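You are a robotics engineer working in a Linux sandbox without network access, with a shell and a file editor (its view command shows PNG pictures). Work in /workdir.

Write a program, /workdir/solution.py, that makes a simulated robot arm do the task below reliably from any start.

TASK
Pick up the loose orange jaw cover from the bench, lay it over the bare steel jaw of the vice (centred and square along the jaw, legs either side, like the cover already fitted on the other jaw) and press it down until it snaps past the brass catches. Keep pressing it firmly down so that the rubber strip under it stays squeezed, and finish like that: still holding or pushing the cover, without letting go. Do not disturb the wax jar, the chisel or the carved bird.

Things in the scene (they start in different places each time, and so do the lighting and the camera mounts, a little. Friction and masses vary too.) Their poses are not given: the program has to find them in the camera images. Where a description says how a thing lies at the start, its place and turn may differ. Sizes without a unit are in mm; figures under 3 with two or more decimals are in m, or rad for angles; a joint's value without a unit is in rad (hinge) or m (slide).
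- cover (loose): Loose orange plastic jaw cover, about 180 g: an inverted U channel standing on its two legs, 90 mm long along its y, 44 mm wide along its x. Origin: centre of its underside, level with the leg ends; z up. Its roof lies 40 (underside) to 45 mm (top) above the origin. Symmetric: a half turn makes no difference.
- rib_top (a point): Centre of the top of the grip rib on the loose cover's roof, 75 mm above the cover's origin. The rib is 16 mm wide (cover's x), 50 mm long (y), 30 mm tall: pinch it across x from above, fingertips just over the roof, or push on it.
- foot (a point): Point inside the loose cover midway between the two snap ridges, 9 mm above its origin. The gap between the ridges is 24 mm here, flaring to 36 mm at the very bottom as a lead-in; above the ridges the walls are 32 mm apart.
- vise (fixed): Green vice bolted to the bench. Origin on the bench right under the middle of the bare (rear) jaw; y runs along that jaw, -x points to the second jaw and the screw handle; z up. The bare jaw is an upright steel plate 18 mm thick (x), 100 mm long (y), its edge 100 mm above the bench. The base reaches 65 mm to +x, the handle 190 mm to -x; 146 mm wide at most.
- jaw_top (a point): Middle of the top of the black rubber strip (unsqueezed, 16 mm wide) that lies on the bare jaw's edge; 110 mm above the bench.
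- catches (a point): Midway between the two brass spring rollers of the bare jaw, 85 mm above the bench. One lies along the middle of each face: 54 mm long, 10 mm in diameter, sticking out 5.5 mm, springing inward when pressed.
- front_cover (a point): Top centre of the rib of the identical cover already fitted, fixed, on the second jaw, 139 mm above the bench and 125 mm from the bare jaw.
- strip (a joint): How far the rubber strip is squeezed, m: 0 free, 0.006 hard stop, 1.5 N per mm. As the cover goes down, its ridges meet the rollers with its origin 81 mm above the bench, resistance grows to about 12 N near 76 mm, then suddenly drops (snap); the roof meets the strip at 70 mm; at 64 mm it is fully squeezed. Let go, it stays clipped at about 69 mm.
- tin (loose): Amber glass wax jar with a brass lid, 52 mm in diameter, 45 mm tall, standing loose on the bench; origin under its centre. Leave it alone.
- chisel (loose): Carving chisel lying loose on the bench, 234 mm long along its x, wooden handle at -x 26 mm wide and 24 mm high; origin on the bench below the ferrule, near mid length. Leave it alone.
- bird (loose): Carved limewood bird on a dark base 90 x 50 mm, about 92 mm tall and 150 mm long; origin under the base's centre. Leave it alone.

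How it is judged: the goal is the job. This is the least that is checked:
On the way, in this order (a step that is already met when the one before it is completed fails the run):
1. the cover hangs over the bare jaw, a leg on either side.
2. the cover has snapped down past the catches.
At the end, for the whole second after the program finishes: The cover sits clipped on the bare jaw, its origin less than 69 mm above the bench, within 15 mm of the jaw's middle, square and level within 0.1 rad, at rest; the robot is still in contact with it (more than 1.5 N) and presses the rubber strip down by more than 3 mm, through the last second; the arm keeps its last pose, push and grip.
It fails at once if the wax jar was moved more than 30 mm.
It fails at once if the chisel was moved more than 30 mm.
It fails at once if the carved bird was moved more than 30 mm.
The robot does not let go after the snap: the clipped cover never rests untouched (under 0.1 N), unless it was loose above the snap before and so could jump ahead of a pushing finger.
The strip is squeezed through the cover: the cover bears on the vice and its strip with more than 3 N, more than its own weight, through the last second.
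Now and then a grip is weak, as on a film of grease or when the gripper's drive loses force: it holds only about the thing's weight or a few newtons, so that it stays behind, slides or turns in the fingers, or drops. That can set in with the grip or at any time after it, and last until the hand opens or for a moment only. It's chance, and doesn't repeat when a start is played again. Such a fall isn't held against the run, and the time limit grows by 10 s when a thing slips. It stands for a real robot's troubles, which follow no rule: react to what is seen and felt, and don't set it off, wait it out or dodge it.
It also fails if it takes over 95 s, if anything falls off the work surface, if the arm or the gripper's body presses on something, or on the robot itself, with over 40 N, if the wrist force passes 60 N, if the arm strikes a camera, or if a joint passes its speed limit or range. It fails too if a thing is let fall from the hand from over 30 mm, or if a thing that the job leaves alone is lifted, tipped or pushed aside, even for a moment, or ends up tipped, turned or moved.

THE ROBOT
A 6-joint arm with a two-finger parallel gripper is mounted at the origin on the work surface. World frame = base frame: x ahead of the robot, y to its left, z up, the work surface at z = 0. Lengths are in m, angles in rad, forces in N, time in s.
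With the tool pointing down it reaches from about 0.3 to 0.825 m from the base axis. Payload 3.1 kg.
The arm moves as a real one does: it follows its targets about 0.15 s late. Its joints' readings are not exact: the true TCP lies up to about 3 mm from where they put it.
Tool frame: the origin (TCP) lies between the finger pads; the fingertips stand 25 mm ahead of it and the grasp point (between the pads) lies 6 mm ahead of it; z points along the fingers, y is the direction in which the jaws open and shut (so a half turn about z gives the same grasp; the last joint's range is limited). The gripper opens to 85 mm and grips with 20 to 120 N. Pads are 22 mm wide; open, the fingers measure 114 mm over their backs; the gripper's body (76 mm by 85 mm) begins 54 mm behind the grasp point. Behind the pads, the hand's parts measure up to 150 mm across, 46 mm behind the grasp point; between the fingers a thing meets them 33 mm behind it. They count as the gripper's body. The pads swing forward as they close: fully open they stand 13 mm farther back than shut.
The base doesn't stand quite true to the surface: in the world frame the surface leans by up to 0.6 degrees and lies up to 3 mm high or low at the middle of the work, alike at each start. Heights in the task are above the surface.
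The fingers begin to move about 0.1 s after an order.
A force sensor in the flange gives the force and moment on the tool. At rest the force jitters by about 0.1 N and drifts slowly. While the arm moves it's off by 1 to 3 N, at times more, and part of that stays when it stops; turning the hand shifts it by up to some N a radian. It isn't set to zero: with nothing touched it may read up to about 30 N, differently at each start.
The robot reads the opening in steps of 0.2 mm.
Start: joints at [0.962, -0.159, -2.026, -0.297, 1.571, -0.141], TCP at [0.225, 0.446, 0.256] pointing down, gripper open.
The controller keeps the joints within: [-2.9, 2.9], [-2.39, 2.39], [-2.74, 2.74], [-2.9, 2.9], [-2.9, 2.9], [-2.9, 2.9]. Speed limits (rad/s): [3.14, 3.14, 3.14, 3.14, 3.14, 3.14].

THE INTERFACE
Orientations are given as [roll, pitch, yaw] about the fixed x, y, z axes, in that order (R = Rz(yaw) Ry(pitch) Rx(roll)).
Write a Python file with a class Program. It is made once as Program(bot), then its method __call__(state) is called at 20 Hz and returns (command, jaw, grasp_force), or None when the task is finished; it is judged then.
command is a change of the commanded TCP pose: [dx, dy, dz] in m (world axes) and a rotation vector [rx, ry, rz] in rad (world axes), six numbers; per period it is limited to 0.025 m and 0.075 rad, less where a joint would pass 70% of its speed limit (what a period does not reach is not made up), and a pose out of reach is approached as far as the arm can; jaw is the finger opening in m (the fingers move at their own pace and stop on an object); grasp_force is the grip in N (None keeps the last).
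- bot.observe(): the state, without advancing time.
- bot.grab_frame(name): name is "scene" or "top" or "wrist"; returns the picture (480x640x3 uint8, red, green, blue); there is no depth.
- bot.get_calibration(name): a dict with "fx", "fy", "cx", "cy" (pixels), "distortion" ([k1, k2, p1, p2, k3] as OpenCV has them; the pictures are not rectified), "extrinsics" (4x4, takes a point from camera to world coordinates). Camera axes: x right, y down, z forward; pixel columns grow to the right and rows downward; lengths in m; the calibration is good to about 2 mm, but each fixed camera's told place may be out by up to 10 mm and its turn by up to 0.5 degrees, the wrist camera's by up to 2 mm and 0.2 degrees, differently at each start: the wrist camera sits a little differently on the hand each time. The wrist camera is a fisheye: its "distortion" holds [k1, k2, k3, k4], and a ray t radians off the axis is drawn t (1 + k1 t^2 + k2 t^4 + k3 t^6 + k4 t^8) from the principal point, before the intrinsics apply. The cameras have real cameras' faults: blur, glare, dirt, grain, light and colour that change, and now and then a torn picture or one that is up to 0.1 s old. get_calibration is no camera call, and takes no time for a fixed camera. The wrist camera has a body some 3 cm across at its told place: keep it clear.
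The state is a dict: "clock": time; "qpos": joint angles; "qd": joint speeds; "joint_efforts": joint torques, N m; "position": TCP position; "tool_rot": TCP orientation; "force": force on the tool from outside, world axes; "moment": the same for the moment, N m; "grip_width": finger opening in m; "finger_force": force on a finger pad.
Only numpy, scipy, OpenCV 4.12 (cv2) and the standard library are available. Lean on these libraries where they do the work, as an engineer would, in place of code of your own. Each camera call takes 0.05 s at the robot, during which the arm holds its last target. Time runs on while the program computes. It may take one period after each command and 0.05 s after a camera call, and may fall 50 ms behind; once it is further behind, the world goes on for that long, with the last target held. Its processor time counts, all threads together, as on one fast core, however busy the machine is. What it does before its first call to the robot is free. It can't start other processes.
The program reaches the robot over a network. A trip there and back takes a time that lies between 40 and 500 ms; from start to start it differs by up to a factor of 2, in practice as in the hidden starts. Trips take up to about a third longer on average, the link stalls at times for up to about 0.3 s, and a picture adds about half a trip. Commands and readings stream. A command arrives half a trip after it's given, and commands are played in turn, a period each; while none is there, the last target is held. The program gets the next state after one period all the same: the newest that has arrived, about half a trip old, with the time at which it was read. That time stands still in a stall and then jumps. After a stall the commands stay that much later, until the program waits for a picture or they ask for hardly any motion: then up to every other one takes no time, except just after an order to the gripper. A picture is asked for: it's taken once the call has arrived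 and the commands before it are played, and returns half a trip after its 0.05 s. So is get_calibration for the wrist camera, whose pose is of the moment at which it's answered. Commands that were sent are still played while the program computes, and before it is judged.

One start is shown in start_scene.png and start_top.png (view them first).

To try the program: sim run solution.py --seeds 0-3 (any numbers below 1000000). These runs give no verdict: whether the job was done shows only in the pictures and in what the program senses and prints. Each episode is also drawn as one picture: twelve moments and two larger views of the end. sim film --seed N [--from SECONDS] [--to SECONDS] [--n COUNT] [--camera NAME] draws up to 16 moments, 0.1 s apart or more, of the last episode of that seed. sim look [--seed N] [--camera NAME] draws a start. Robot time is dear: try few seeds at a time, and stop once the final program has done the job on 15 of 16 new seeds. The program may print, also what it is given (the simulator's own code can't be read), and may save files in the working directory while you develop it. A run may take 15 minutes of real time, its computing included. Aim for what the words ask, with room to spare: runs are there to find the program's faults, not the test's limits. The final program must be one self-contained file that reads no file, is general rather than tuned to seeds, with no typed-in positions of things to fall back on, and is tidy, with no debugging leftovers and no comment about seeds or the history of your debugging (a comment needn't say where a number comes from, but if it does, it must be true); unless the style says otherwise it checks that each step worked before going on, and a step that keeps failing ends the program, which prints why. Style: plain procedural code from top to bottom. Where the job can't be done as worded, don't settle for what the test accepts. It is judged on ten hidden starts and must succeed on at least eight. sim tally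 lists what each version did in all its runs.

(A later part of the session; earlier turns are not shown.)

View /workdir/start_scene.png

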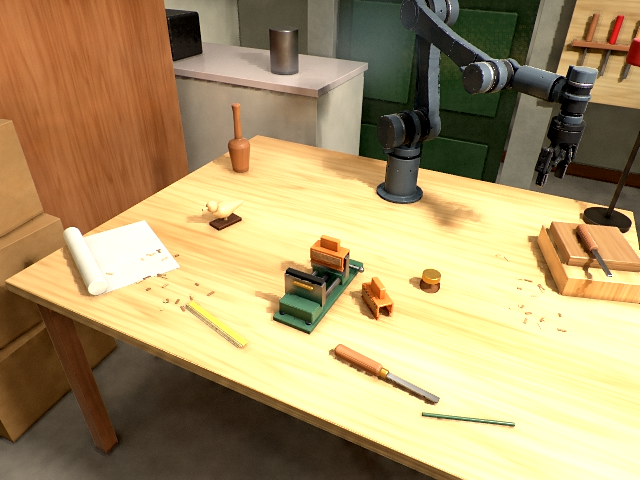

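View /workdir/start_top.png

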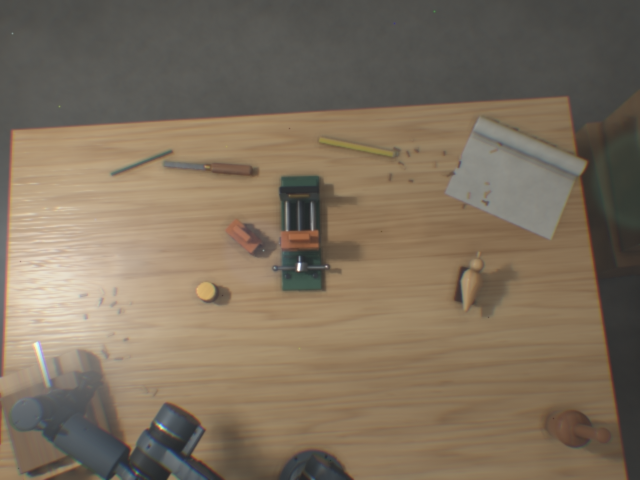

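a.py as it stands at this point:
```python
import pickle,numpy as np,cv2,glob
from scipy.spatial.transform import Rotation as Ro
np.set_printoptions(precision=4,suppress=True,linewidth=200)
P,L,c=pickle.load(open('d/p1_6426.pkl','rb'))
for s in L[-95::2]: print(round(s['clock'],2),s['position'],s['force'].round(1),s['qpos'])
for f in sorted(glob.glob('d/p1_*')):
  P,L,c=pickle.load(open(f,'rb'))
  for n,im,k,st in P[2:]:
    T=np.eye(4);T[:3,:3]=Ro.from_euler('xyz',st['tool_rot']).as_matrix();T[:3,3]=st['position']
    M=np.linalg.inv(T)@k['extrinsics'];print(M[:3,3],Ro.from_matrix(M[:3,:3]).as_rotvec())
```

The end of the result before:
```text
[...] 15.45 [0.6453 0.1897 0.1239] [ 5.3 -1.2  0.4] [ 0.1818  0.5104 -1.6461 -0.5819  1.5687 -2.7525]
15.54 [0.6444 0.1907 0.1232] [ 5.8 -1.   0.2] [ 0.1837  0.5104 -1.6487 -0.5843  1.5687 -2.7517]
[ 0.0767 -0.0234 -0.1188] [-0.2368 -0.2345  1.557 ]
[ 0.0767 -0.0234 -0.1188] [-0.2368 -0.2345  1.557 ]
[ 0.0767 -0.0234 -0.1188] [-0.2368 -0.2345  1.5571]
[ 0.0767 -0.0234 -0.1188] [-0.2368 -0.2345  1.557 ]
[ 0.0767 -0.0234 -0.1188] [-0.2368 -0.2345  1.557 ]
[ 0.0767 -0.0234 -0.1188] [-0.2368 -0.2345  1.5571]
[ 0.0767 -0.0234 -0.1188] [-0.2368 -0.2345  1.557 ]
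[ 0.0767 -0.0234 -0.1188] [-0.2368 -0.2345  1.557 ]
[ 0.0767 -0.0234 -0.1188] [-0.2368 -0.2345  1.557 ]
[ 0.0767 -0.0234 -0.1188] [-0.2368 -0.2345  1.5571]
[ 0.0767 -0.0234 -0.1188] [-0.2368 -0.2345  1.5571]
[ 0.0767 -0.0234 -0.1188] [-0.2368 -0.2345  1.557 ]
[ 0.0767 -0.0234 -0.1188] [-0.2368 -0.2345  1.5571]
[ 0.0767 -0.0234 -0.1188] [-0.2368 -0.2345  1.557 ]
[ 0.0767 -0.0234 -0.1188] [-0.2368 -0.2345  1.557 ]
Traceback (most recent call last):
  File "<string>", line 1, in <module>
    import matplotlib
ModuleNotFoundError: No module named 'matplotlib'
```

```bash
cd /workdir; cat > vis.py <<'E'
import cv2
import numpy as np
from scipy.ndimage import map_coordinates
from scipy.optimize import least_squares
from scipy.spatial.transform import Rotation

cv2.setNumThreads(1)

# Shapes are lists of boxes (low corner, high corner) in the thing's own frame.
COVER = np.array([[[-22, -45, 40], [22, 45, 45]],
                  [[-22, -45, 0], [-16, 45, 45]],
                  [[16, -45, 0], [22, 45, 45]],
                  [[-8, -25, 45], [8, 25, 75]]]) / 1000
FRONT_COVER = COVER + [-0.125, 0, 0.064]
STRIP = np.array([[[-8, -50, 100], [8, 50, 110]]]) / 1000
ROOF_Z = 0.045


def pose(position=(0, 0, 0), rotvec=(0, 0, 0)):
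    T = np.eye(4)
    T[:3, :3] = Rotation.from_rotvec(rotvec).as_matrix()
    T[:3, 3] = position
    return T


def apply(T, points):
    return points @ T[:3, :3].T + T[:3, 3]


def yaw_of(T):
    return np.arctan2(T[1, 0], T[0, 0])


def project(view, points):
    """Pixels of world points in a view."""
    p = apply(np.linalg.inv(view["extrinsics"]), points).reshape(-1, 1, 3)
    lens = cv2.fisheye if len(view["distortion"]) == 4 else cv2
    return lens.projectPoints(p, np.zeros(3), np.zeros(3), view["K"], view["distortion"])[0][:, 0]


def make_view(image, calibration):
    """A picture as two maps in which the covers and the strip stand out, with its camera."""
    c = calibration
    log = np.log(cv2.GaussianBlur(image.astype(np.float32), (0, 0), 1.0) + 4)
    return dict(c, red=log[..., 0] - log[..., 1], dark=-0.5 * log.mean(axis=2),
                K=np.array([[c["fx"], 0, c["cx"]], [0, c["fy"], c["cy"]], [0, 0, 1]]))


def sample(channel, pixels):
    return map_coordinates(channel, [pixels[..., 1], pixels[..., 0]], order=1, mode="nearest")


def ray_hits(eye, points, boxes):
    """Which of the rays from the eye through the points meet one of the boxes."""
    t = (boxes[None] - eye) / (points - eye + 1e-12)[:, None, None]
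    near, far = t.min(axis=2).max(axis=2), t.max(axis=2).min(axis=2)
    return ((near < far) & (far > 0)).any(axis=1)


def outline(view, boxes, T):
    """Points of a shape's visible outline (own frame), their pixels and outward normals."""
    points, along = [], []
    for box in boxes:
        for a in range(3):
            b, c = (a + 1) % 3, (a + 2) % 3
            steps = np.linspace(box[0, a], box[1, a], int((box[1, a] - box[0, a]) / 0.003) + 2)[1:-1]
            for i, j in np.ndindex(2, 2):
                p = np.empty((len(steps), 3))
                p[:, a], p[:, b], p[:, c] = steps, box[i, b], box[j, c]
                points.append(p)
                along.append(np.tile(np.eye(3)[a], (len(p), 1)))
    points, along = np.vstack(points), np.vstack(along)
    eye = apply(np.linalg.inv(T), view["extrinsics"][:3, 3])
    side = np.cross(along, points - eye)
    side *= 0.0003 / np.linalg.norm(side, axis=1, keepdims=True)
    plus, minus = ray_hits(eye, points + side, boxes), ray_hits(eye, points - side, boxes)
    side[plus] *= -1
    keep = plus != minus
    if "hand" in view:
        to_tool = np.linalg.inv(view["tool"]) @ T
        keep &= ~ray_hits(apply(to_tool, eye), apply(to_tool, points), view["hand"])
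    points, along, side = points[keep], along[keep], side[keep]
    if not len(points):
        return points, np.empty((0, 2)), np.empty((0, 2))
    pixels = project(view, apply(T, points))
    tangent = project(view, apply(T, points + 0.001 * along)) - pixels
    normal = tangent[:, ::-1] * [1, -1] / np.linalg.norm(tangent, axis=1, keepdims=True)
    normal *= np.sign(((project(view, apply(T, points + side)) - pixels) * normal).sum(axis=1))[:, None]
    return points, pixels, normal


def find_edges(channel, pixels, normal, reach):
    """The steepest fall of the channel along each normal: where it is and if it is distinct."""
    s = np.arange(-reach - 1, reach + 1.01, 0.25)
    profile = sample(channel, pixels[:, None] + s[:, None] * normal[:, None])
    fall = profile[:, :-8] - profile[:, 8:]
    best = fall.argmax(axis=1)
    weight = np.maximum(fall - 0.7 * fall.max(axis=1, keepdims=True), 0) + 1e-9
    weight *= abs(np.arange(fall.shape[1]) - best[:, None]) <= 8
    offset = weight @ s[4:-4] / weight.sum(axis=1)
    distinct = (fall.max(axis=1) > 0.03) & (best > 0) & (best < fall.shape[1] - 1)
    return pixels + offset[:, None] * normal, distinct


def slide(view, parts, T, reach):
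    """Shift a guessed pose over the bench to where its outline has the most contrast."""
    grid = np.mgrid[-reach:reach + 1e-6:0.003, -reach:reach + 1e-6:0.003].reshape(2, -1).T
    score = np.zeros(len(grid))
    for boxes, channel in parts:
        points, pixels, normal = outline(view, boxes, T)
        per_metre = np.stack([project(view, apply(T, points) + 0.001 * axis) - pixels
                              for axis in np.eye(3)[:2]]) / 0.001
        shifted = pixels + np.einsum("ga,apc->gpc", grid, per_metre)
        contrast = sample(view[channel], shifted - 3 * normal) - sample(view[channel], shifted + 3 * normal)
        score += np.clip(contrast, -0.25, 0.25).mean(axis=1)
    return pose([*grid[score.argmax()], 0]) @ T


def fit(views, parts, T, spread, reaches=(8, 6, 4, 3)):
    """Fit a pose to the outlines in the views; also give the share of the outline that agrees.

    spread says how far the guess T may be out: three shifts and three turns, in its own frame.
    """
    x = np.zeros(6)

    def moved(x):
        return T @ pose(x[:3] * spread[:3], x[3:] * spread[3:])

    def misses(x):
        M = moved(x)
        return np.concatenate([((project(v, apply(M, p)) - e) * n).sum(axis=1) for v, p, e, n in matches])

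    for reach in reaches:
        matches, total = [], 0
        for view in views:
            for boxes, channel in parts:
                points, pixels, normal = outline(view, boxes, moved(x))
                total += len(points)
                if len(points):
                    edges, ok = find_edges(view[channel], pixels, normal, reach)
                    if ok.any():
                        matches.append((view, points[ok], edges[ok], normal[ok]))
        if not matches:
            return T, 0.0
        x = least_squares(lambda x: np.r_[misses(x), 3 * x], x, loss="soft_l1", f_scale=0.5, max_nfev=8).x
    return moved(x), (abs(misses(x)) < 1.5).sum() / total
E
cat > a.py <<'E'
import pickle,glob,time
from vis import *
np.set_printoptions(precision=4,suppress=True,linewidth=200)
def draw(im,v,parts,T,s=3,w=150):
    px=np.vstack([outline(v,b,T)[1] for b,c in parts]); c=px.mean(0).astype(int)
    o=cv2.resize(im[...,::-1],None,fx=s,fy=s,interpolation=cv2.INTER_CUBIC)
    for p in px: cv2.circle(o,tuple(np.round((p+.5)*s-.5).astype(int)),1,(255,255,0),-1)
    return cv2.getRectSubPix(o,(s*220,s*w),(float(c[0]*s),float(c[1]*s)))
if __name__=="__main__":
  rows=[]
  for f in sorted(glob.glob('d/p1_*')):
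    P,L,(v,vy,c,cy)=pickle.load(open(f,'rb'))
    print(f,v,vy,c,cy-np.pi/2); row=[]
    for i,(n,im,k,st) in enumerate(P[2:]):
        V=make_view(im,k); t=time.time()
        if i<3: parts=[(FRONT_COVER,'red'),(STRIP,'dark')];T=pose([*v,0],[0,0,vy])
        else: parts=[(COVER,'red')];T=pose([*c,0],[0,0,cy-np.pi/2])
        T=slide(V,parts,T,.03)
        T,q=fit([V],parts,T,np.array([.02,.02,.005,.005,.005,.3]))
        print(i,T[:3,3],round(yaw_of(T),4),round(q,2),round(time.time()-t,2))
        if i in(0,1,3):row.append(draw(im,V,parts,T))
    rows.append(np.hstack(row))
  cv2.imwrite('m.png',np.vstack(rows))
E
python3 a.py
```

View /workdir/m.png

```text
d/p1_5233.pkl [ 0.7033 -0.0825] -0.24393178619609215 [0.5233 0.1732] 0.7071130189049493
0 [ 0.6934 -0.0854 -0.0008] -0.2673 0.73 0.15
1 [ 0.6927 -0.081  -0.0032] -0.2364 0.7 0.14
2 [ 0.693 -0.079 -0.003] -0.2351 0.6 0.14
3 [ 0.5151  0.172  -0.0088] 0.7414 0.9 0.11
4 [ 0.5173  0.1699 -0.0106] 0.7309 0.81 0.11
d/p1_6426.pkl [ 0.6449 -0.0925] 0.045421618924911415 [0.6427 0.1948] 1.368453546853822
0 [ 0.645  -0.084   0.0006] 0.0238 0.74 0.14
1 [ 0.6448 -0.0783 -0.0006] 0.062 0.8 0.13
2 [ 0.6452 -0.0795  0.0002] 0.0395 0.83 0.14
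3 [ 0.6415  0.2076 -0.0029] 1.3674 0.88 0.14
4 [ 0.6442  0.2087 -0.0062] 1.3906 0.76 0.13
d/p1_6579.pkl [0.5299 0.0932] 0.27899718454245687 [0.658  0.2263] -4.605368024062509
0 [0.5355 0.0761 0.0014] 0.2547 0.69 0.17
1 [ 0.5369  0.0803 -0.0015] 0.2845 0.86 0.14
2 [ 0.5368  0.0791 -0.0032] 0.2835 0.87 0.14
3 [ 0.6698  0.2134 -0.0084] 1.6399 0.91 0.14
4 [ 0.6753  0.2116 -0.0161] 1.6442 0.73 0.12
```

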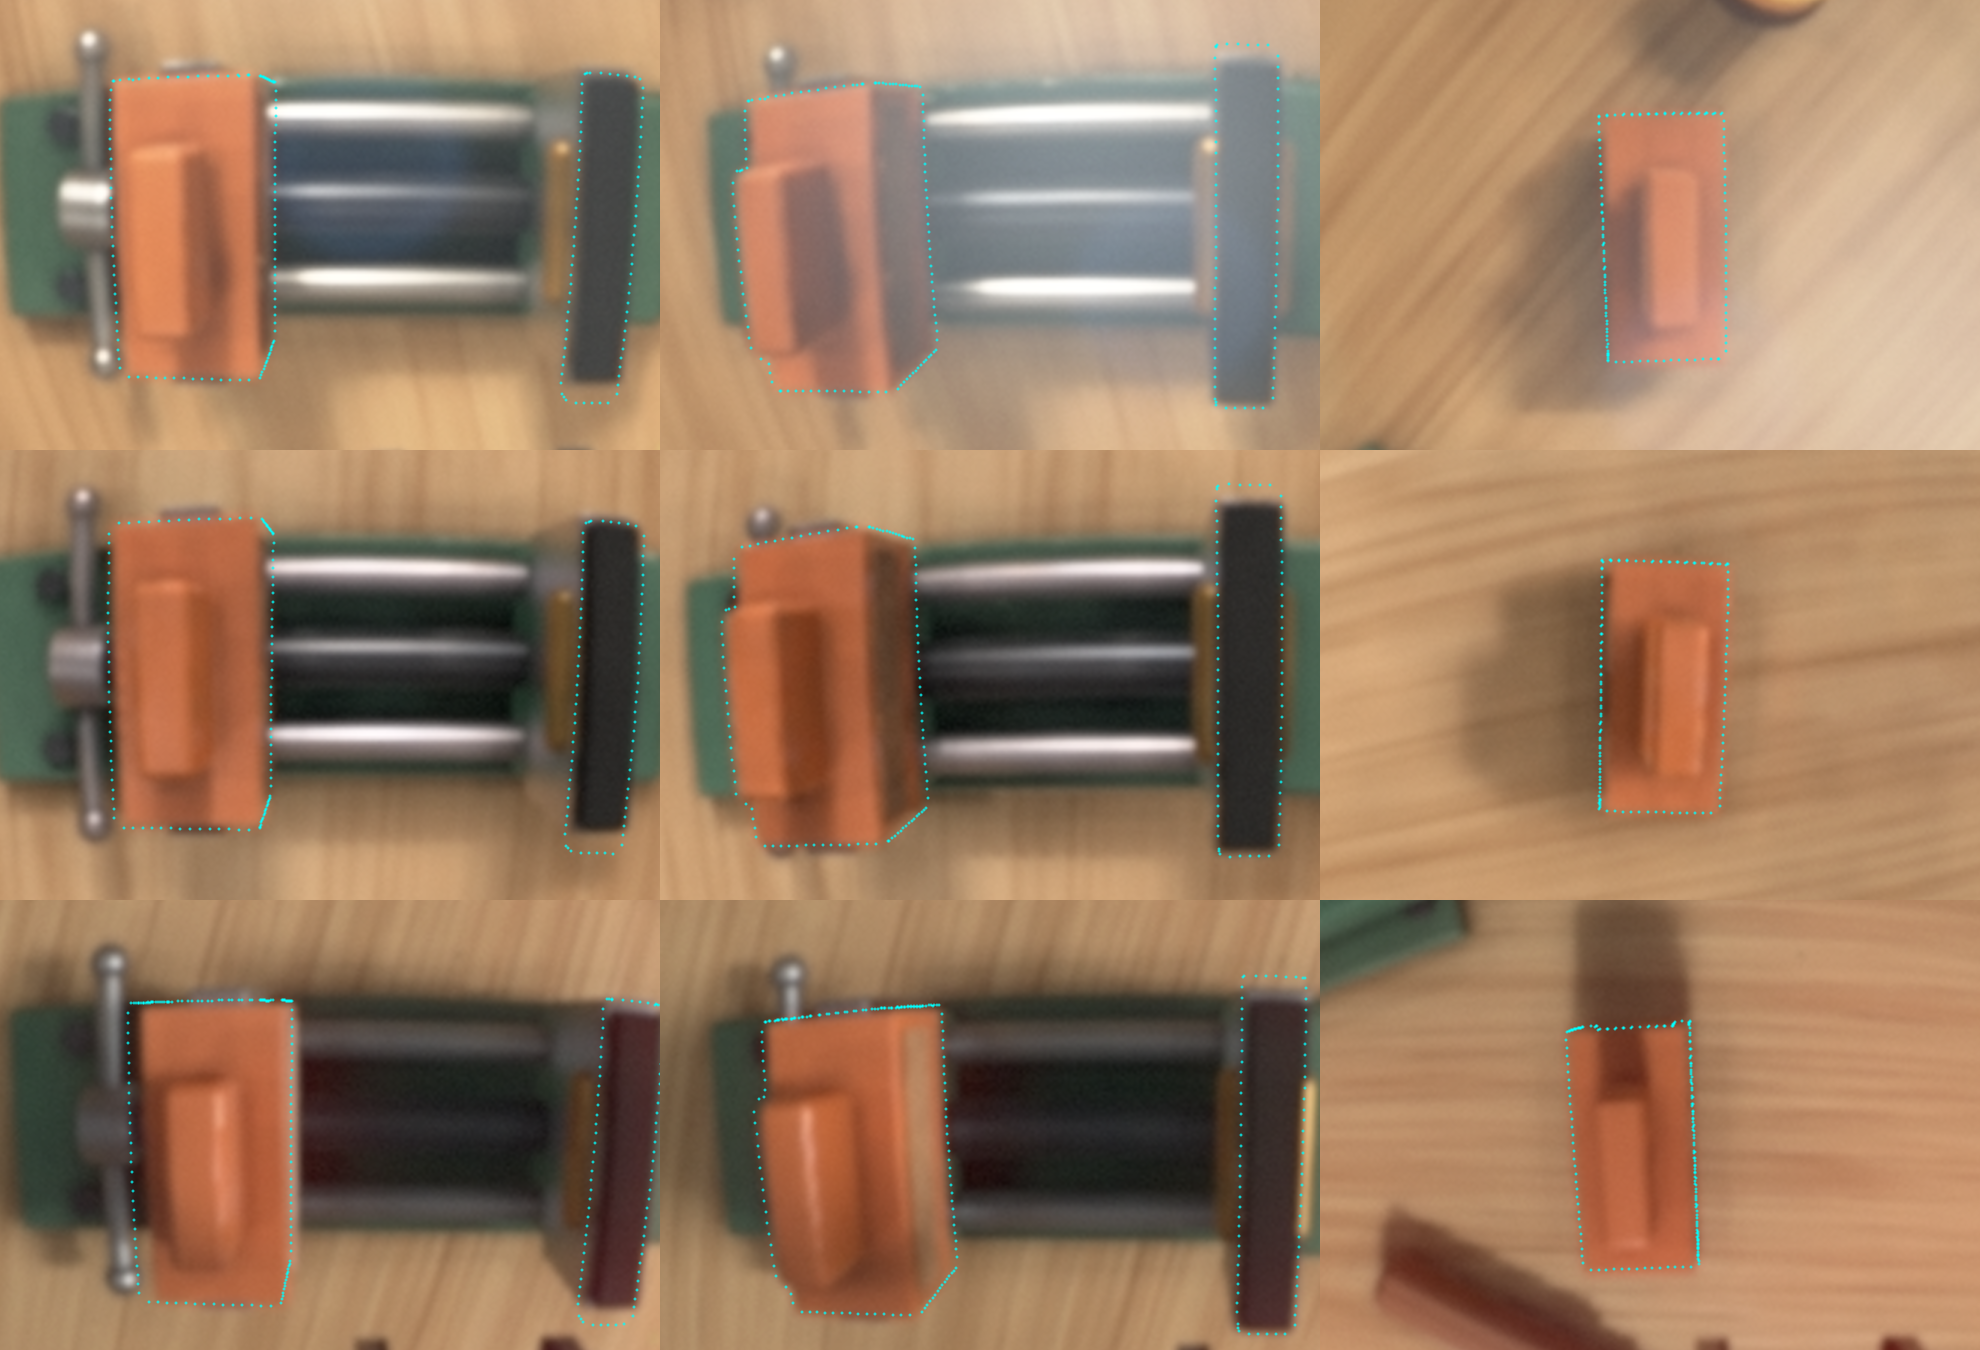

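```bash
cd /workdir; cat > b.py <<'E'
from a import *
import vis
for hl in (43,44,45,46):
  S=np.array([[[-8,-hl,100],[8,hl,110]]])/1000
  print(hl)
  for f in sorted(glob.glob('d/p1_*')):
    P,L,(v,vy,c,cy)=pickle.load(open(f,'rb'))
    for i,(n,im,k,st) in enumerate(P[2:5]):
        V=make_view(im,k)
        parts=[(FRONT_COVER,'red'),(S,'dark')];T=pose([*v,0],[0,0,vy])
        T=slide(V,parts,T,.03)
        T,q=fit([V],parts,T,np.array([.02,.02,.005,.005,.005,.3]))
        r=[]
        for b,ch in parts:
            p,px,nn=outline(V,b,T); e,ok=find_edges(V[ch],px,nn,3); d=((e-px)*nn).sum(1)
            r+=[np.median(d[ok&(nn@a>.8)]) for a in ([1,0],[-1,0],[0,1],[0,-1])]
        print(i,T[:3,3],round(yaw_of(T),4),round(q,2),np.round(r,1))
E
python3 b.py; python3 -c "
import pickle,cv2,numpy as np,glob
o=[]
for f in sorted(glob.glob('d/p1_*')):
    P=pickle.load(open(f,'rb'))[0]
    o.append(np.hstack([cv2.resize(P[6][1][170:330,280:440,::-1],None,fx=4,fy=4,interpolation=cv2.INTER_CUBIC),cv2.resize(P[1][1][210:370,270:470,::-1],None,fx=4,fy=4,interpolation=cv2.INTER_CUBIC)]))
cv2.imwrite('m.png',np.vstack(o))"
```

View /workdir/m.png

```text
43
0 [ 0.6938 -0.084  -0.0006] -0.2554 0.72 [-0.5 -0.  -0.2 -0.4 -0.4 -1.3  1.7  nan]
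1 [ 0.6938 -0.0813 -0.002 ] -0.2366 0.67 [-1.2 -0.4  0.1 -0.2 -0.  -0.6  nan  2. ]
2 [ 0.6946 -0.077  -0.0023] -0.2146 0.6 [-1.4 -0.3  0.1 -0.  -1.1 -0.4  nan  0.6]
0 [ 0.6449 -0.0827  0.0005] 0.0333 0.76 [-0.4 -0.1 -0.3 -0.1 -0.5 -1.5  1.   0.7]
1 [ 0.6453 -0.0814 -0.0001] 0.0389 0.83 [-0.6 -0.4 -0.  -0.5 -0.1 -0.6  2.1  nan]
2 [ 0.6452 -0.0781  0.0001] 0.0505 0.89 [-0.9 -0.2  0.6 -0.  -0.2 -0.6  nan  1.2]
0 [0.5347 0.0786 0.0011] 0.2756 0.73 [-1.5 -0.5 -0.  -0.2 -0.  -2.4  nan  0.6]
1 [ 0.537   0.0803 -0.0012] 0.2852 0.88 [ 0.4 -0.   0.8  0.1 -1.2 -1.2  nan  0.3]
2 [ 0.5372  0.079  -0.0026] 0.2815 0.9 [-0.  -0.3  0.8  0.1 -0.8 -0.7  nan  1. ]
44
0 [ 0.694  -0.0829 -0.0005] -0.2471 0.72 [-0.7  0.1 -0.1 -0.5 -0.5 -1.4  1.8  2. ]
1 [ 0.6934 -0.0825 -0.002 ] -0.2462 0.69 [-1.2 -0.2 -0.1 -0.2  0.2 -0.3  nan  2.2]
2 [ 0.6941 -0.0777 -0.0026] -0.2201 0.61 [-1.3 -0.5  0.3  0.1 -0.5 -0.7  nan  0.3]
0 [ 0.6448 -0.0821  0.0004] 0.038 0.75 [-0.6 -0.1 -0.1 -0.1 -0.4 -1.5  0.6  1.6]
1 [ 0.6453 -0.0807 -0.0001] 0.0439 0.81 [-0.6 -0.3 -0.  -0.8 -0.2 -0.7  1.9  2.4]
2 [ 0.6455 -0.0788  0.0007] 0.045 0.86 [-0.8 -0.4  0.5 -0.  -0.4 -0.6  2.2  0.8]
0 [0.5353 0.0778 0.0016] 0.2686 0.73 [-1.4 -0.3 -0.1 -0.1 -0.2 -2.3  1.6  0.6]
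1 [ 0.5372  0.0796 -0.0012] 0.2786 0.88 [ 0.2  0.1  0.7  0.2 -1.1 -1.1  nan  0.1]
2 [ 0.5375  0.0782 -0.0022] 0.2745 0.92 [ 0.1 -0.4  0.6  0.4 -0.8 -0.5  2.2  1. ]
45
0 [ 0.6941 -0.0825 -0.0005] -0.2441 0.73 [-0.8  0.1 -0.1 -0.6 -0.5 -1.4  1.2  1.2]
1 [ 0.694  -0.0829 -0.0012] -0.2478 0.67 [-1.4 -0.3 -0.  -0.1  0.1 -0.3  1.8  1.8]
2 [ 0.6935 -0.0785 -0.0027] -0.2285 0.61 [-1.1 -0.5  0.2  0.  -0.2 -0.8  nan  0.1]
0 [ 0.6448 -0.0814  0.0004] 0.0434 0.73 [-0.9 -0.2  0.1 -0.1 -0.4 -1.5  0.4  1.7]
1 [ 0.6453 -0.0802 -0.0001] 0.0474 0.85 [-0.6 -0.3 -0.  -0.8 -0.3 -0.7  1.3  1.5]
2 [ 0.6455 -0.0792  0.0007] 0.0415 0.88 [-0.7 -0.4  0.4 -0.  -0.5 -0.6  0.9  0. ]
0 [0.5348 0.0771 0.0009] 0.2644 0.78 [-1.2 -0.1 -0.3 -0.1 -0.1 -2.2  0.3  0.1]
1 [ 0.5376  0.0788 -0.0008] 0.2706 0.86 [ 0.1 -0.   0.4  0.2 -1.1 -0.7  1.6  0.1]
2 [ 0.5376  0.0777 -0.0022] 0.2715 0.94 [ 0.1 -0.4  0.6  0.6 -0.8 -0.7  1.2  0.4]
46
0 [ 0.6941 -0.0825 -0.0006] -0.2442 0.74 [-0.8  0.1 -0.1 -0.6 -0.4 -1.4  0.2  0.6]
1 [ 0.694  -0.0829 -0.0012] -0.2485 0.7 [-1.4 -0.3 -0.  -0.1  0.1 -0.2  0.7  0.8]
2 [ 0.6941 -0.0795 -0.0015] -0.2366 0.6 [-1.4 -0.4  0.2  0.1 -0.1 -0.7  2.3  0.2]
0 [ 0.6447 -0.081   0.0003] 0.046 0.71 [-1.  -0.2  0.2 -0.1 -0.4 -1.6 -0.3  0.3]
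1 [ 0.6452 -0.0802 -0.0003] 0.0476 0.85 [-0.6 -0.2 -0.  -0.8 -0.3 -0.8  0.2  0.3]
2 [ 0.6452 -0.0793  0.0002] 0.0409 0.9 [-0.7 -0.2  0.4 -0.  -0.4 -0.7  0.1 -0.7]
0 [0.5341 0.0763 0.0001] 0.2598 0.79 [-0.9  0.1 -0.5 -0.   0.  -2.2 -0.9 -0.4]
1 [ 0.5376  0.0785 -0.001 ] 0.2661 0.9 [ 0.2  0.1  0.4  0.4 -1.2 -0.6 -0.  -0.3]
2 [ 0.5376  0.0773 -0.0024] 0.2689 0.93 [ 0.1 -0.2  0.6  0.7 -0.6 -0.9  0.1 -0.3]
numpy/_core/fromnumeric.py:3860: RuntimeWarning: Mean of empty slice.
  return _methods._mean(a, axis=axis, dtype=dtype,
numpy/_core/_methods.py:144: RuntimeWarning: invalid value encountered in scalar divide
  ret = ret.dtype.type(ret / rcount)
```

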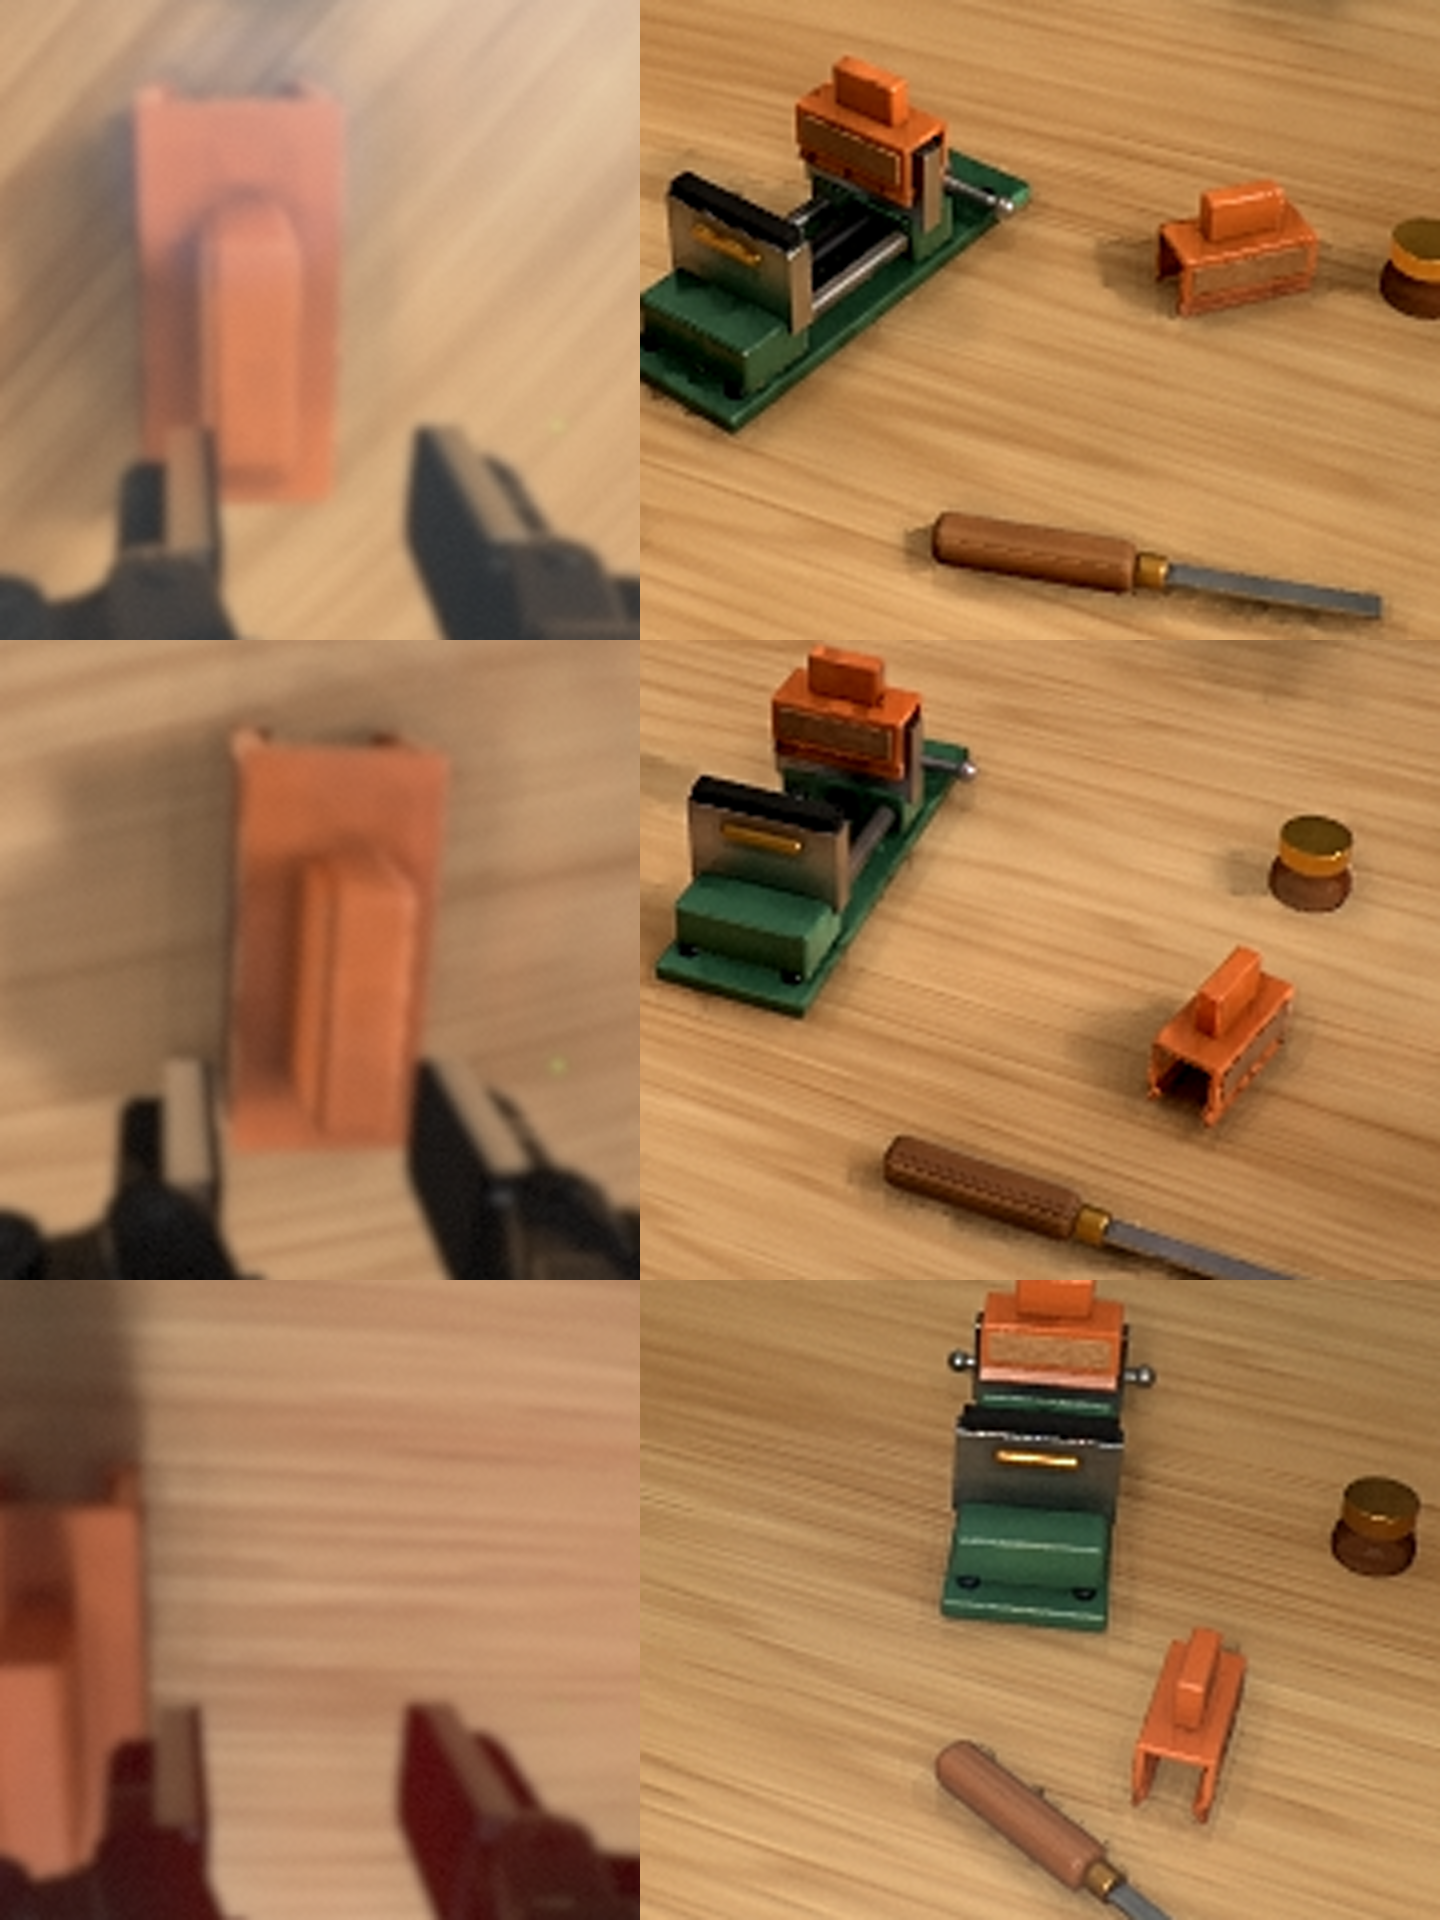

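```bash
cd /workdir; python3 - <<'E'
s=open('vis.py').read()
s=s.replace("[[[-8, -50, 100], [8, 50, 110]]]","[[[-8, -46, 100], [8, 46, 110]]]")
s=s.replace('''    log = np.log(cv2.GaussianBlur(image.astype(np.float32), (0, 0), 1.0) + 4)
    return dict(c, red=log[..., 0] - log[..., 1], dark=-0.5 * log.mean(axis=2),
''','''    smooth = cv2.GaussianBlur(image.astype(np.float32), (0, 0), 1.0) + 4
    grey = smooth.mean(axis=2)
    return dict(c, red=np.log(smooth[..., 0] / smooth[..., 1]), dark=-grey / np.median(grey[100:300, 150:500]),
''')
open('vis.py','w').write(s)
E
cat > ctl.py <<'E'


VICE_PARTS = [(FRONT_COVER, "red"), (STRIP, "dark")]
COVER_PARTS = [(COVER, "red")]
FINGERTIP = 0.025
OPEN = 0.030
GRIP = 60.0
PERIOD = 0.05
IN_HAND = pose([0, 0, FINGERTIP + ROOF_Z]) @ pose(rotvec=[np.pi, 0, 0]) @ pose(rotvec=[0, 0, -np.pi / 2])


class Failure(Exception):
    pass


def on_plane(view, pixels, z):
    E = view["extrinsics"]
    rays = cv2.undistortPoints(pixels.reshape(-1, 1, 2).astype(float), view["K"], view["distortion"])[:, 0]
    rays = np.c_[rays, np.ones(len(rays))] @ E[:3, :3].T
    return (E[:3, 3] + rays * ((z - E[2, 3]) / rays[:, 2:]))[:, :2]


def long_axis(points):
    return np.linalg.eigh(np.cov(points.T))[1][:, 1]


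def overview(view):
    red = view["red"]
    wood = np.median(red[150:400, 100:550])
    count, labels, stats, _ = cv2.connectedComponentsWithStats((red > wood + 0.17).astype(np.uint8))
    blobs = []
    for i in np.flatnonzero(stats[1:, 4] > 200) + 1:
        pixels = np.argwhere(labels == i)[:, ::-1]
        centre, sides, _ = cv2.minAreaRect(1000 * on_plane(view, pixels, 0.04).astype(np.float32))
        if min(sides) > 33 and max(sides) < 135 and 250 < np.hypot(*centre) < 900:
            blobs.append((red[labels == i].mean(), pixels))
    blobs = [b[1] for b in sorted(blobs, key=lambda b: -b[0])[:2]]
    green = cv2.morphologyEx((red < wood - 0.28).astype(np.uint8), cv2.MORPH_OPEN, np.ones((5, 5)))
    green = on_plane(view, np.argwhere(green)[:, ::-1], 0.02)
    fronts = [on_plane(view, b, 0.105).mean(axis=0) for b in blobs]
    k = np.argmax([(np.linalg.norm(green - f, axis=1) < 0.07).sum() for f in fronts])
    green = green[np.linalg.norm(green - fronts[k], axis=1) < 0.22]
    axis = long_axis(green)
    along = (green - fronts[k]) @ axis
    axis *= np.sign(along.max() + along.min())
    vice = pose([*(fronts[k] + 0.125 * axis), 0], [0, 0, np.arctan2(axis[1], axis[0])])
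    loose = on_plane(view, blobs[1 - k], 0.04)
    axis = long_axis(loose)
    return vice, pose([*loose.mean(axis=0), 0], [0, 0, np.arctan2(-axis[0], axis[1])])


def tool_pose(state):
    return pose(state["position"], Rotation.from_euler("xyz", state["tool_rot"]).as_rotvec())


def hand_at(position, yaw):
    return np.array([*position, np.pi, 0, yaw])


def wrap(angle, period=2 * np.pi):
    return (angle + period / 2) % period - period / 2


def reading(r):
    """The hand's pose as read, its angles unwrapped like those of the target."""
    s = r.state
    return np.r_[s["position"], r.target[3:] + wrap(s["tool_rot"] - r.target[3:])]


def send(r, target):
    turn = Rotation.from_euler("xyz", target[3:]) * Rotation.from_euler("xyz", r.target[3:]).inv()
    command = np.r_[target[:3] - r.target[:3], turn.as_rotvec()]
    r.target = np.array(target)
    yield command, r.jaw, r.grip


def hold(r, seconds):
    for _ in range(int(np.ceil(seconds / PERIOD))):
        yield from send(r, r.target)


def settle(r):
    yield from hold(r, r.lag)
    for _ in range(50):
        now = r.state["clock"]
        recent = [s["position"] for s in r.history if s["clock"] > now - 0.3]
        if len(recent) > 3 and np.ptp(recent, axis=0).max() < 0.0003 and abs(r.state["qd"]).max() < 0.02:
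            return
        yield from send(r, r.target)


def glide(r, goal, speed=0.3, stop=None):
    start = r.target
    way = goal - start
    distance = max(np.linalg.norm(way[:3]), 0.22 * np.linalg.norm(way[3:]))
    steps = int(max(1.57 * distance / speed, 2.5 * np.sqrt(distance)) / PERIOD) + 1
    for phase in np.linspace(0, np.pi, steps + 1)[1:]:
        if stop and stop():
            return False
        yield from send(r, start + way * (1 - np.cos(phase)) / 2)
    return True


def move(r, goal, speed=0.3):
    yield from glide(r, goal, speed)
    yield from settle(r)


def force(r, samples=3):
    return np.mean([s["force"] for s in list(r.history)[-samples:]], axis=0)


def wrist_view(r):
    image = r.bot.grab_frame("wrist")
    state = r.bot.observe()
    tool = tool_pose(state)
    half = state["grip_width"] / 2
    hand = np.array([[[-0.014, half - 0.002, -0.03], [0.014, half + 0.014, 0.027]],
                     [[-0.014, -half - 0.014, -0.03], [0.014, -half + 0.002, 0.027]],
                     [[-0.022, -0.07, -0.06], [0.022, 0.07, -0.012]]])
    return make_view(image, dict(r.lens, extrinsics=tool @ r.mount, tool=tool, hand=hand))


def hand_yaw(position, yaw, near):
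    bearing = np.arctan2(position[1], position[0]) - 0.12
    options = [y for y in bearing + wrap(yaw - bearing, np.pi) + np.pi * np.array([-1, 0, 1]) if abs(y - bearing) < 2.6]
    return min(options, key=lambda y: abs(y - near))


def view_pose(r, point, yaw, distance):
    offset = Rotation.from_euler("xyz", [np.pi, 0, yaw]).apply(r.mount[:3, 3])
    return hand_at(point + [0, 0, distance] - offset + 0.015 * np.array([np.cos(yaw), np.sin(yaw), 0]), yaw)


def measure(r, parts, guess, spread):
    for _ in range(3):
        view = wrist_view(r)
        T, quality = fit([view], parts, slide(view, parts, guess, 0.033), np.array(spread))
        print("measure", T[:3, 3], yaw_of(T), quality)
        if quality > 0.55:
            return T
        yield from hold(r, 0.2)
    raise Failure("not seen")


def in_hand(r):
    view = wrist_view(r)
    T, quality = fit([view], COVER_PARTS, view["tool"] @ IN_HAND, np.array([0.003, 0.005, 0.005, 0.05, 0.01, 0.02]))
    D = np.linalg.inv(view["tool"] @ IN_HAND) @ T
    print("in hand", D[:3, 3], Rotation.from_matrix(D[:3, :3]).as_rotvec(), quality, r.state["grip_width"], r.state["finger_force"])
    return D


def job(r):
    bot = r.bot
    before = bot.observe()["clock"]
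    r.lens = bot.get_calibration("wrist")
    state = bot.observe()
    r.lag = state["clock"] - before + 0.25
    r.mount = np.linalg.inv(tool_pose(state)) @ r.lens["extrinsics"]
    r.target = np.r_[state["position"], np.pi + wrap(state["tool_rot"][0] - np.pi), state["tool_rot"][1:]]
    vice, cover = overview(make_view(bot.grab_frame("top"), bot.get_calibration("top")))
    print("lag", r.lag, vice[:3, 3], yaw_of(vice), cover[:3, 3], yaw_of(cover))
    pick_yaw = hand_yaw(cover[:3, 3], yaw_of(cover) + np.pi / 2, r.target[5])
    place_yaw = hand_yaw(vice[:3, 3], yaw_of(vice) + np.pi / 2, pick_yaw)
    yield from move(r, view_pose(r, apply(vice, np.array([-0.01, 0, 0.11])), place_yaw, 0.2))
    yield from hold(r, 0.3)
    print("resync", reading(r) - r.target)
    r.target = reading(r)
    vice = yield from measure(r, VICE_PARTS, vice, [0.02, 0.02, 0.004, 0.005, 0.005, 0.3])
    place_yaw = hand_yaw(vice[:3, 3], yaw_of(vice) + np.pi / 2, place_yaw)
    yield from move(r, view_pose(r, apply(vice, np.array([0, 0, 0.11])), place_yaw, 0.19))
    vice = yield from measure(r, VICE_PARTS, vice, [0.02, 0.02, 0.004, 0.005, 0.005, 0.3])
    yield from move(r, view_pose(r, cover[:3, 3], pick_yaw, 0.30))
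    cover = yield from measure(r, COVER_PARTS, cover, [0.02, 0.02, 0.001, 0.005, 0.005, 0.3])
    pick_yaw = hand_yaw(cover[:3, 3], yaw_of(cover) + np.pi / 2, pick_yaw)
    yield from move(r, hand_at([*cover[:2, 3], 0.125], pick_yaw))
    cover = yield from measure(r, COVER_PARTS, cover, [0.02, 0.02, 0.001, 0.005, 0.005, 0.3])
    pick_yaw = hand_yaw(cover[:3, 3], yaw_of(cover) + np.pi / 2, pick_yaw)
    yield from move(r, hand_at([*cover[:2, 3], 0.079], pick_yaw), 0.1)
    zero = force(r, 5)
    print("touch", r.state["clock"], reading(r) - r.target)
    while (force(r, 2) - zero)[2] < 3 and r.target[2] > 0.058:
        yield from send(r, r.target - [0, 0, 0.003 * PERIOD, 0, 0, 0])
    z = r.state["position"][2]
    print("touched", r.state["clock"], z, r.target[2])
    yield from move(r, hand_at([*cover[:2, 3], z + 0.0018], pick_yaw))
    r.jaw = 0.0
    yield from hold(r, r.lag + 0.6)
    print("gripped", r.state["clock"], force(r) - zero, reading(r) - r.target)
    in_hand(r)
    yield from move(r, r.target + [0, 0, 0.02, 0, 0, 0])
    D = in_hand(r)
    yield from glide(r, hand_at([*cover[:2, 3], 0.215], pick_yaw))
    goal = vice @ pose(rotvec=[0, 0, place_yaw - np.pi / 2 - yaw_of(vice)])
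    goal = vice @ pose(rotvec=[0, 0, np.pi * np.round(wrap(place_yaw - np.pi / 2 - yaw_of(vice)) / np.pi)])
    tool = goal @ np.linalg.inv(IN_HAND @ pose([D[0, 3], D[1, 3], 0]))
    place_yaw = hand_yaw(vice[:3, 3], yaw_of(vice) + np.pi / 2, place_yaw)
    base = tool[2, 3]
    yield from glide(r, hand_at([*tool[:2, 3], 0.215], place_yaw))
    yield from move(r, hand_at([*tool[:2, 3], base + 0.118], place_yaw))
    in_hand(r)
    yield from hold(r, 0.2)
    zero = force(r, 5)
    print("descend", r.state["clock"], base, reading(r) - r.target)
    while (force(r, 2) - zero)[2] < (25 if r.target[2] > base + 0.068 else 15) and r.target[2] > base + 0.05:
        h = r.target[2] - base
        v = 0.02 if h > 0.088 else 0.006 if h > 0.069 else 0.0015
        yield from send(r, r.target - [0, 0, v * PERIOD, 0, 0, 0])
    print("pressed", r.state["clock"], r.target[2] - base, r.state["position"][2] - base)
    yield from hold(r, 3)
    print(force(r) - zero)
    in_hand(r)


class Program:
    def __init__(self, bot):
        from types import SimpleNamespace
        from collections import deque
        self.robot = SimpleNamespace(bot=bot, jaw=OPEN, grip=GRIP, history=deque(maxlen=40))
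        self.steps = job(self.robot)

    def __call__(self, state):
        self.robot.state = state
        self.robot.history.append(state)
        try:
            return next(self.steps, None)
        except Failure as why:
            print("Stopped:", why)
E
cat > wrap.py <<'E'

import pickle as _pk, traceback as _tb
np.set_printoptions(precision=4,suppress=True,linewidth=200)
_P=Program
class _Bot:
    def __init__(s,b): s.b=b; s.pics=[]; s.cal={}
    def observe(s): return s.b.observe()
    def get_calibration(s,n): s.cal[n]=s.b.get_calibration(n); return s.cal[n]
    def grab_frame(s,n):
        im=s.b.grab_frame(n); s.pics.append((n,im,s.b.observe())); return im
class Program:
    def __init__(s,bot): s.b=_Bot(bot); s.p=_P(s.b); s.log=[]; s.t=-1
    def __call__(s,st):
        try: o=s.p(st)
        except Exception: print(_tb.format_exc()); o=None
        s.log.append((st,s.p.robot.target.copy()))
        if o is None or (st['clock']>90 and s.t<0):
            s.t=1
            n="%05d"%(int(abs(s.log[0][0]['force'][0])*1e4)%100000); print("log",n)
            _pk.dump((s.b.pics,s.b.cal,s.p.robot.mount,s.log),open(f"/workdir/d/r_{n}.pkl","wb"))
        return o
E
cat vis.py ctl.py wrap.py > dev.py; sim run dev.py --seeds 1-2
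```

```text
seed 1: ran (43.29 s, 0.17 s of it while the program computed)
  peaks (forces smoothed over 0.04 s; joint_speed as a share of its limit): {'wrist_N': 23.39, 'joint_speed': 0.39}
  printed:
    lag 0.425 [0.5301 0.0925 0.    ] 0.2720446297685127 [0.6578 0.2263 0.    ] 1.6754153139831645
    resync [ 0.0027  0.0022  0.0052 -0.004  -0.0139 -0.0012]
    measure [ 0.5397  0.0773 -0.    ] 0.26732740068128696 0.9753086419753086
    measure [ 0.5393  0.0774 -0.0015] 0.2691684596490066 0.9953917050691244
    measure [ 0.6698  0.2149 -0.0078] 1.6392005700337338 0.9947368421052631
    measure [ 0.6676  0.2144 -0.0113] 1.6309384938006155 0.8809523809523809
    touch 14.8417 [-0.      0.0004  0.0001 -0.0001 -0.0001  0.0009]
    touched 19.5167 0.06760019933687743 0.06505000000000025
    gripped 21.2167 [ 0.6888 -0.4884 12.5722] [ 0.001   0.0015 -0.0011  0.0004 -0.005  -0.0013]
    in hand [-0.0001 -0.001  -0.0057] [-0.0549 -0.0028  0.0029] 0.8609271523178808 0.015035999999999999 63.997674889687914
    in hand [-0.0001 -0.0008 -0.0065] [-0.0373 -0.0032  0.0019] 0.8675496688741722 0.015035999999999999 61.14130302274134
    in hand [-0.0013  0.002   0.0049] [-0.0527 -0.002  -0.005 ] 0.7432432432432432 0.015035999999999999 60.95159342236002
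    descend 29.075 0.0684933898094574 [-0.0001  0.0001  0.      0.0002  0.0004  0.0001]
    pressed 38.2333 0.06212500000000104 0.06411508073523314
    [-12.4276  -1.2239  21.4962]
    in hand [-0.0014  0.0048  0.0016] [ 0.0293 -0.0031 -0.0069] 0.88 0.015035999999999999 64.03693091066089
    log 21767
seed 2: ran (46.38 s, 0.11 s of it while the program computed)
  peaks (forces smoothed over 0.04 s; joint_speed as a share of its limit): {'wrist_N': 25.08, 'joint_speed': 0.21}
  printed:
    lag 0.4833 [ 0.7036 -0.0826  0.    ] -0.24305531561765378 [0.5234 0.1727 0.    ] 0.6997090577002553
    resync [ 0.0024  0.0021  0.0052 -0.0039 -0.0135 -0.001 ]
    measure [ 0.6922 -0.0825 -0.0033] -0.2499854198590886 0.9469387755102041
    measure [ 0.6908 -0.0815 -0.0061] -0.24301949229370756 0.9510204081632653
    measure [ 0.5146  0.1726 -0.0066] 0.7273501897171495 1.0
    measure [ 0.5168  0.1713 -0.0107] 0.7325699073938783 0.9052631578947369
    touch 16.55 [ 0.0002  0.0006  0.0001 -0.0002  0.0001  0.0008]
    touched 21.3083 0.06745248716230795 0.06475000000000025
    gripped 23.1417 [0.0976 0.5165 8.6097] [ 0.0012  0.0006 -0.0012 -0.0044 -0.0012 -0.004 ]
    in hand [ 0.0014  0.0004 -0.0058] [-0.0054 -0.0164 -0.0119] 0.8787878787878788 0.015930999999999997 10.191608596360311
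    in hand [0.0011 0.0004 0.0001] [ 0.0035 -0.0099  0.0011] 0.5625 0.015752 9.913218766450882
    in hand [ 0.0074 -0.0046 -0.0001] [ 0.0002 -0.0012  0.0243] 0.20454545454545456 0.0 0.0
    descend 31.2667 0.06386592205194312 [ 0.0001  0.0007 -0.      0.     -0.0001  0.0009]
    pressed 41.1583 0.06100000000000115 0.06411350789937102
    [-17.3542   2.826   17.402 ]
    in hand [ 0.0028 -0.0009  0.0002] [ 0.0007  0.     -0.0008] 0.02127659574468085 0.0 8.920131456688978
    log 06022
seed 1 drawn, picture: /workdir/pics/film_6_1.png
seed 2 drawn, picture: /workdir/pics/film_6_2.png
2 run
```

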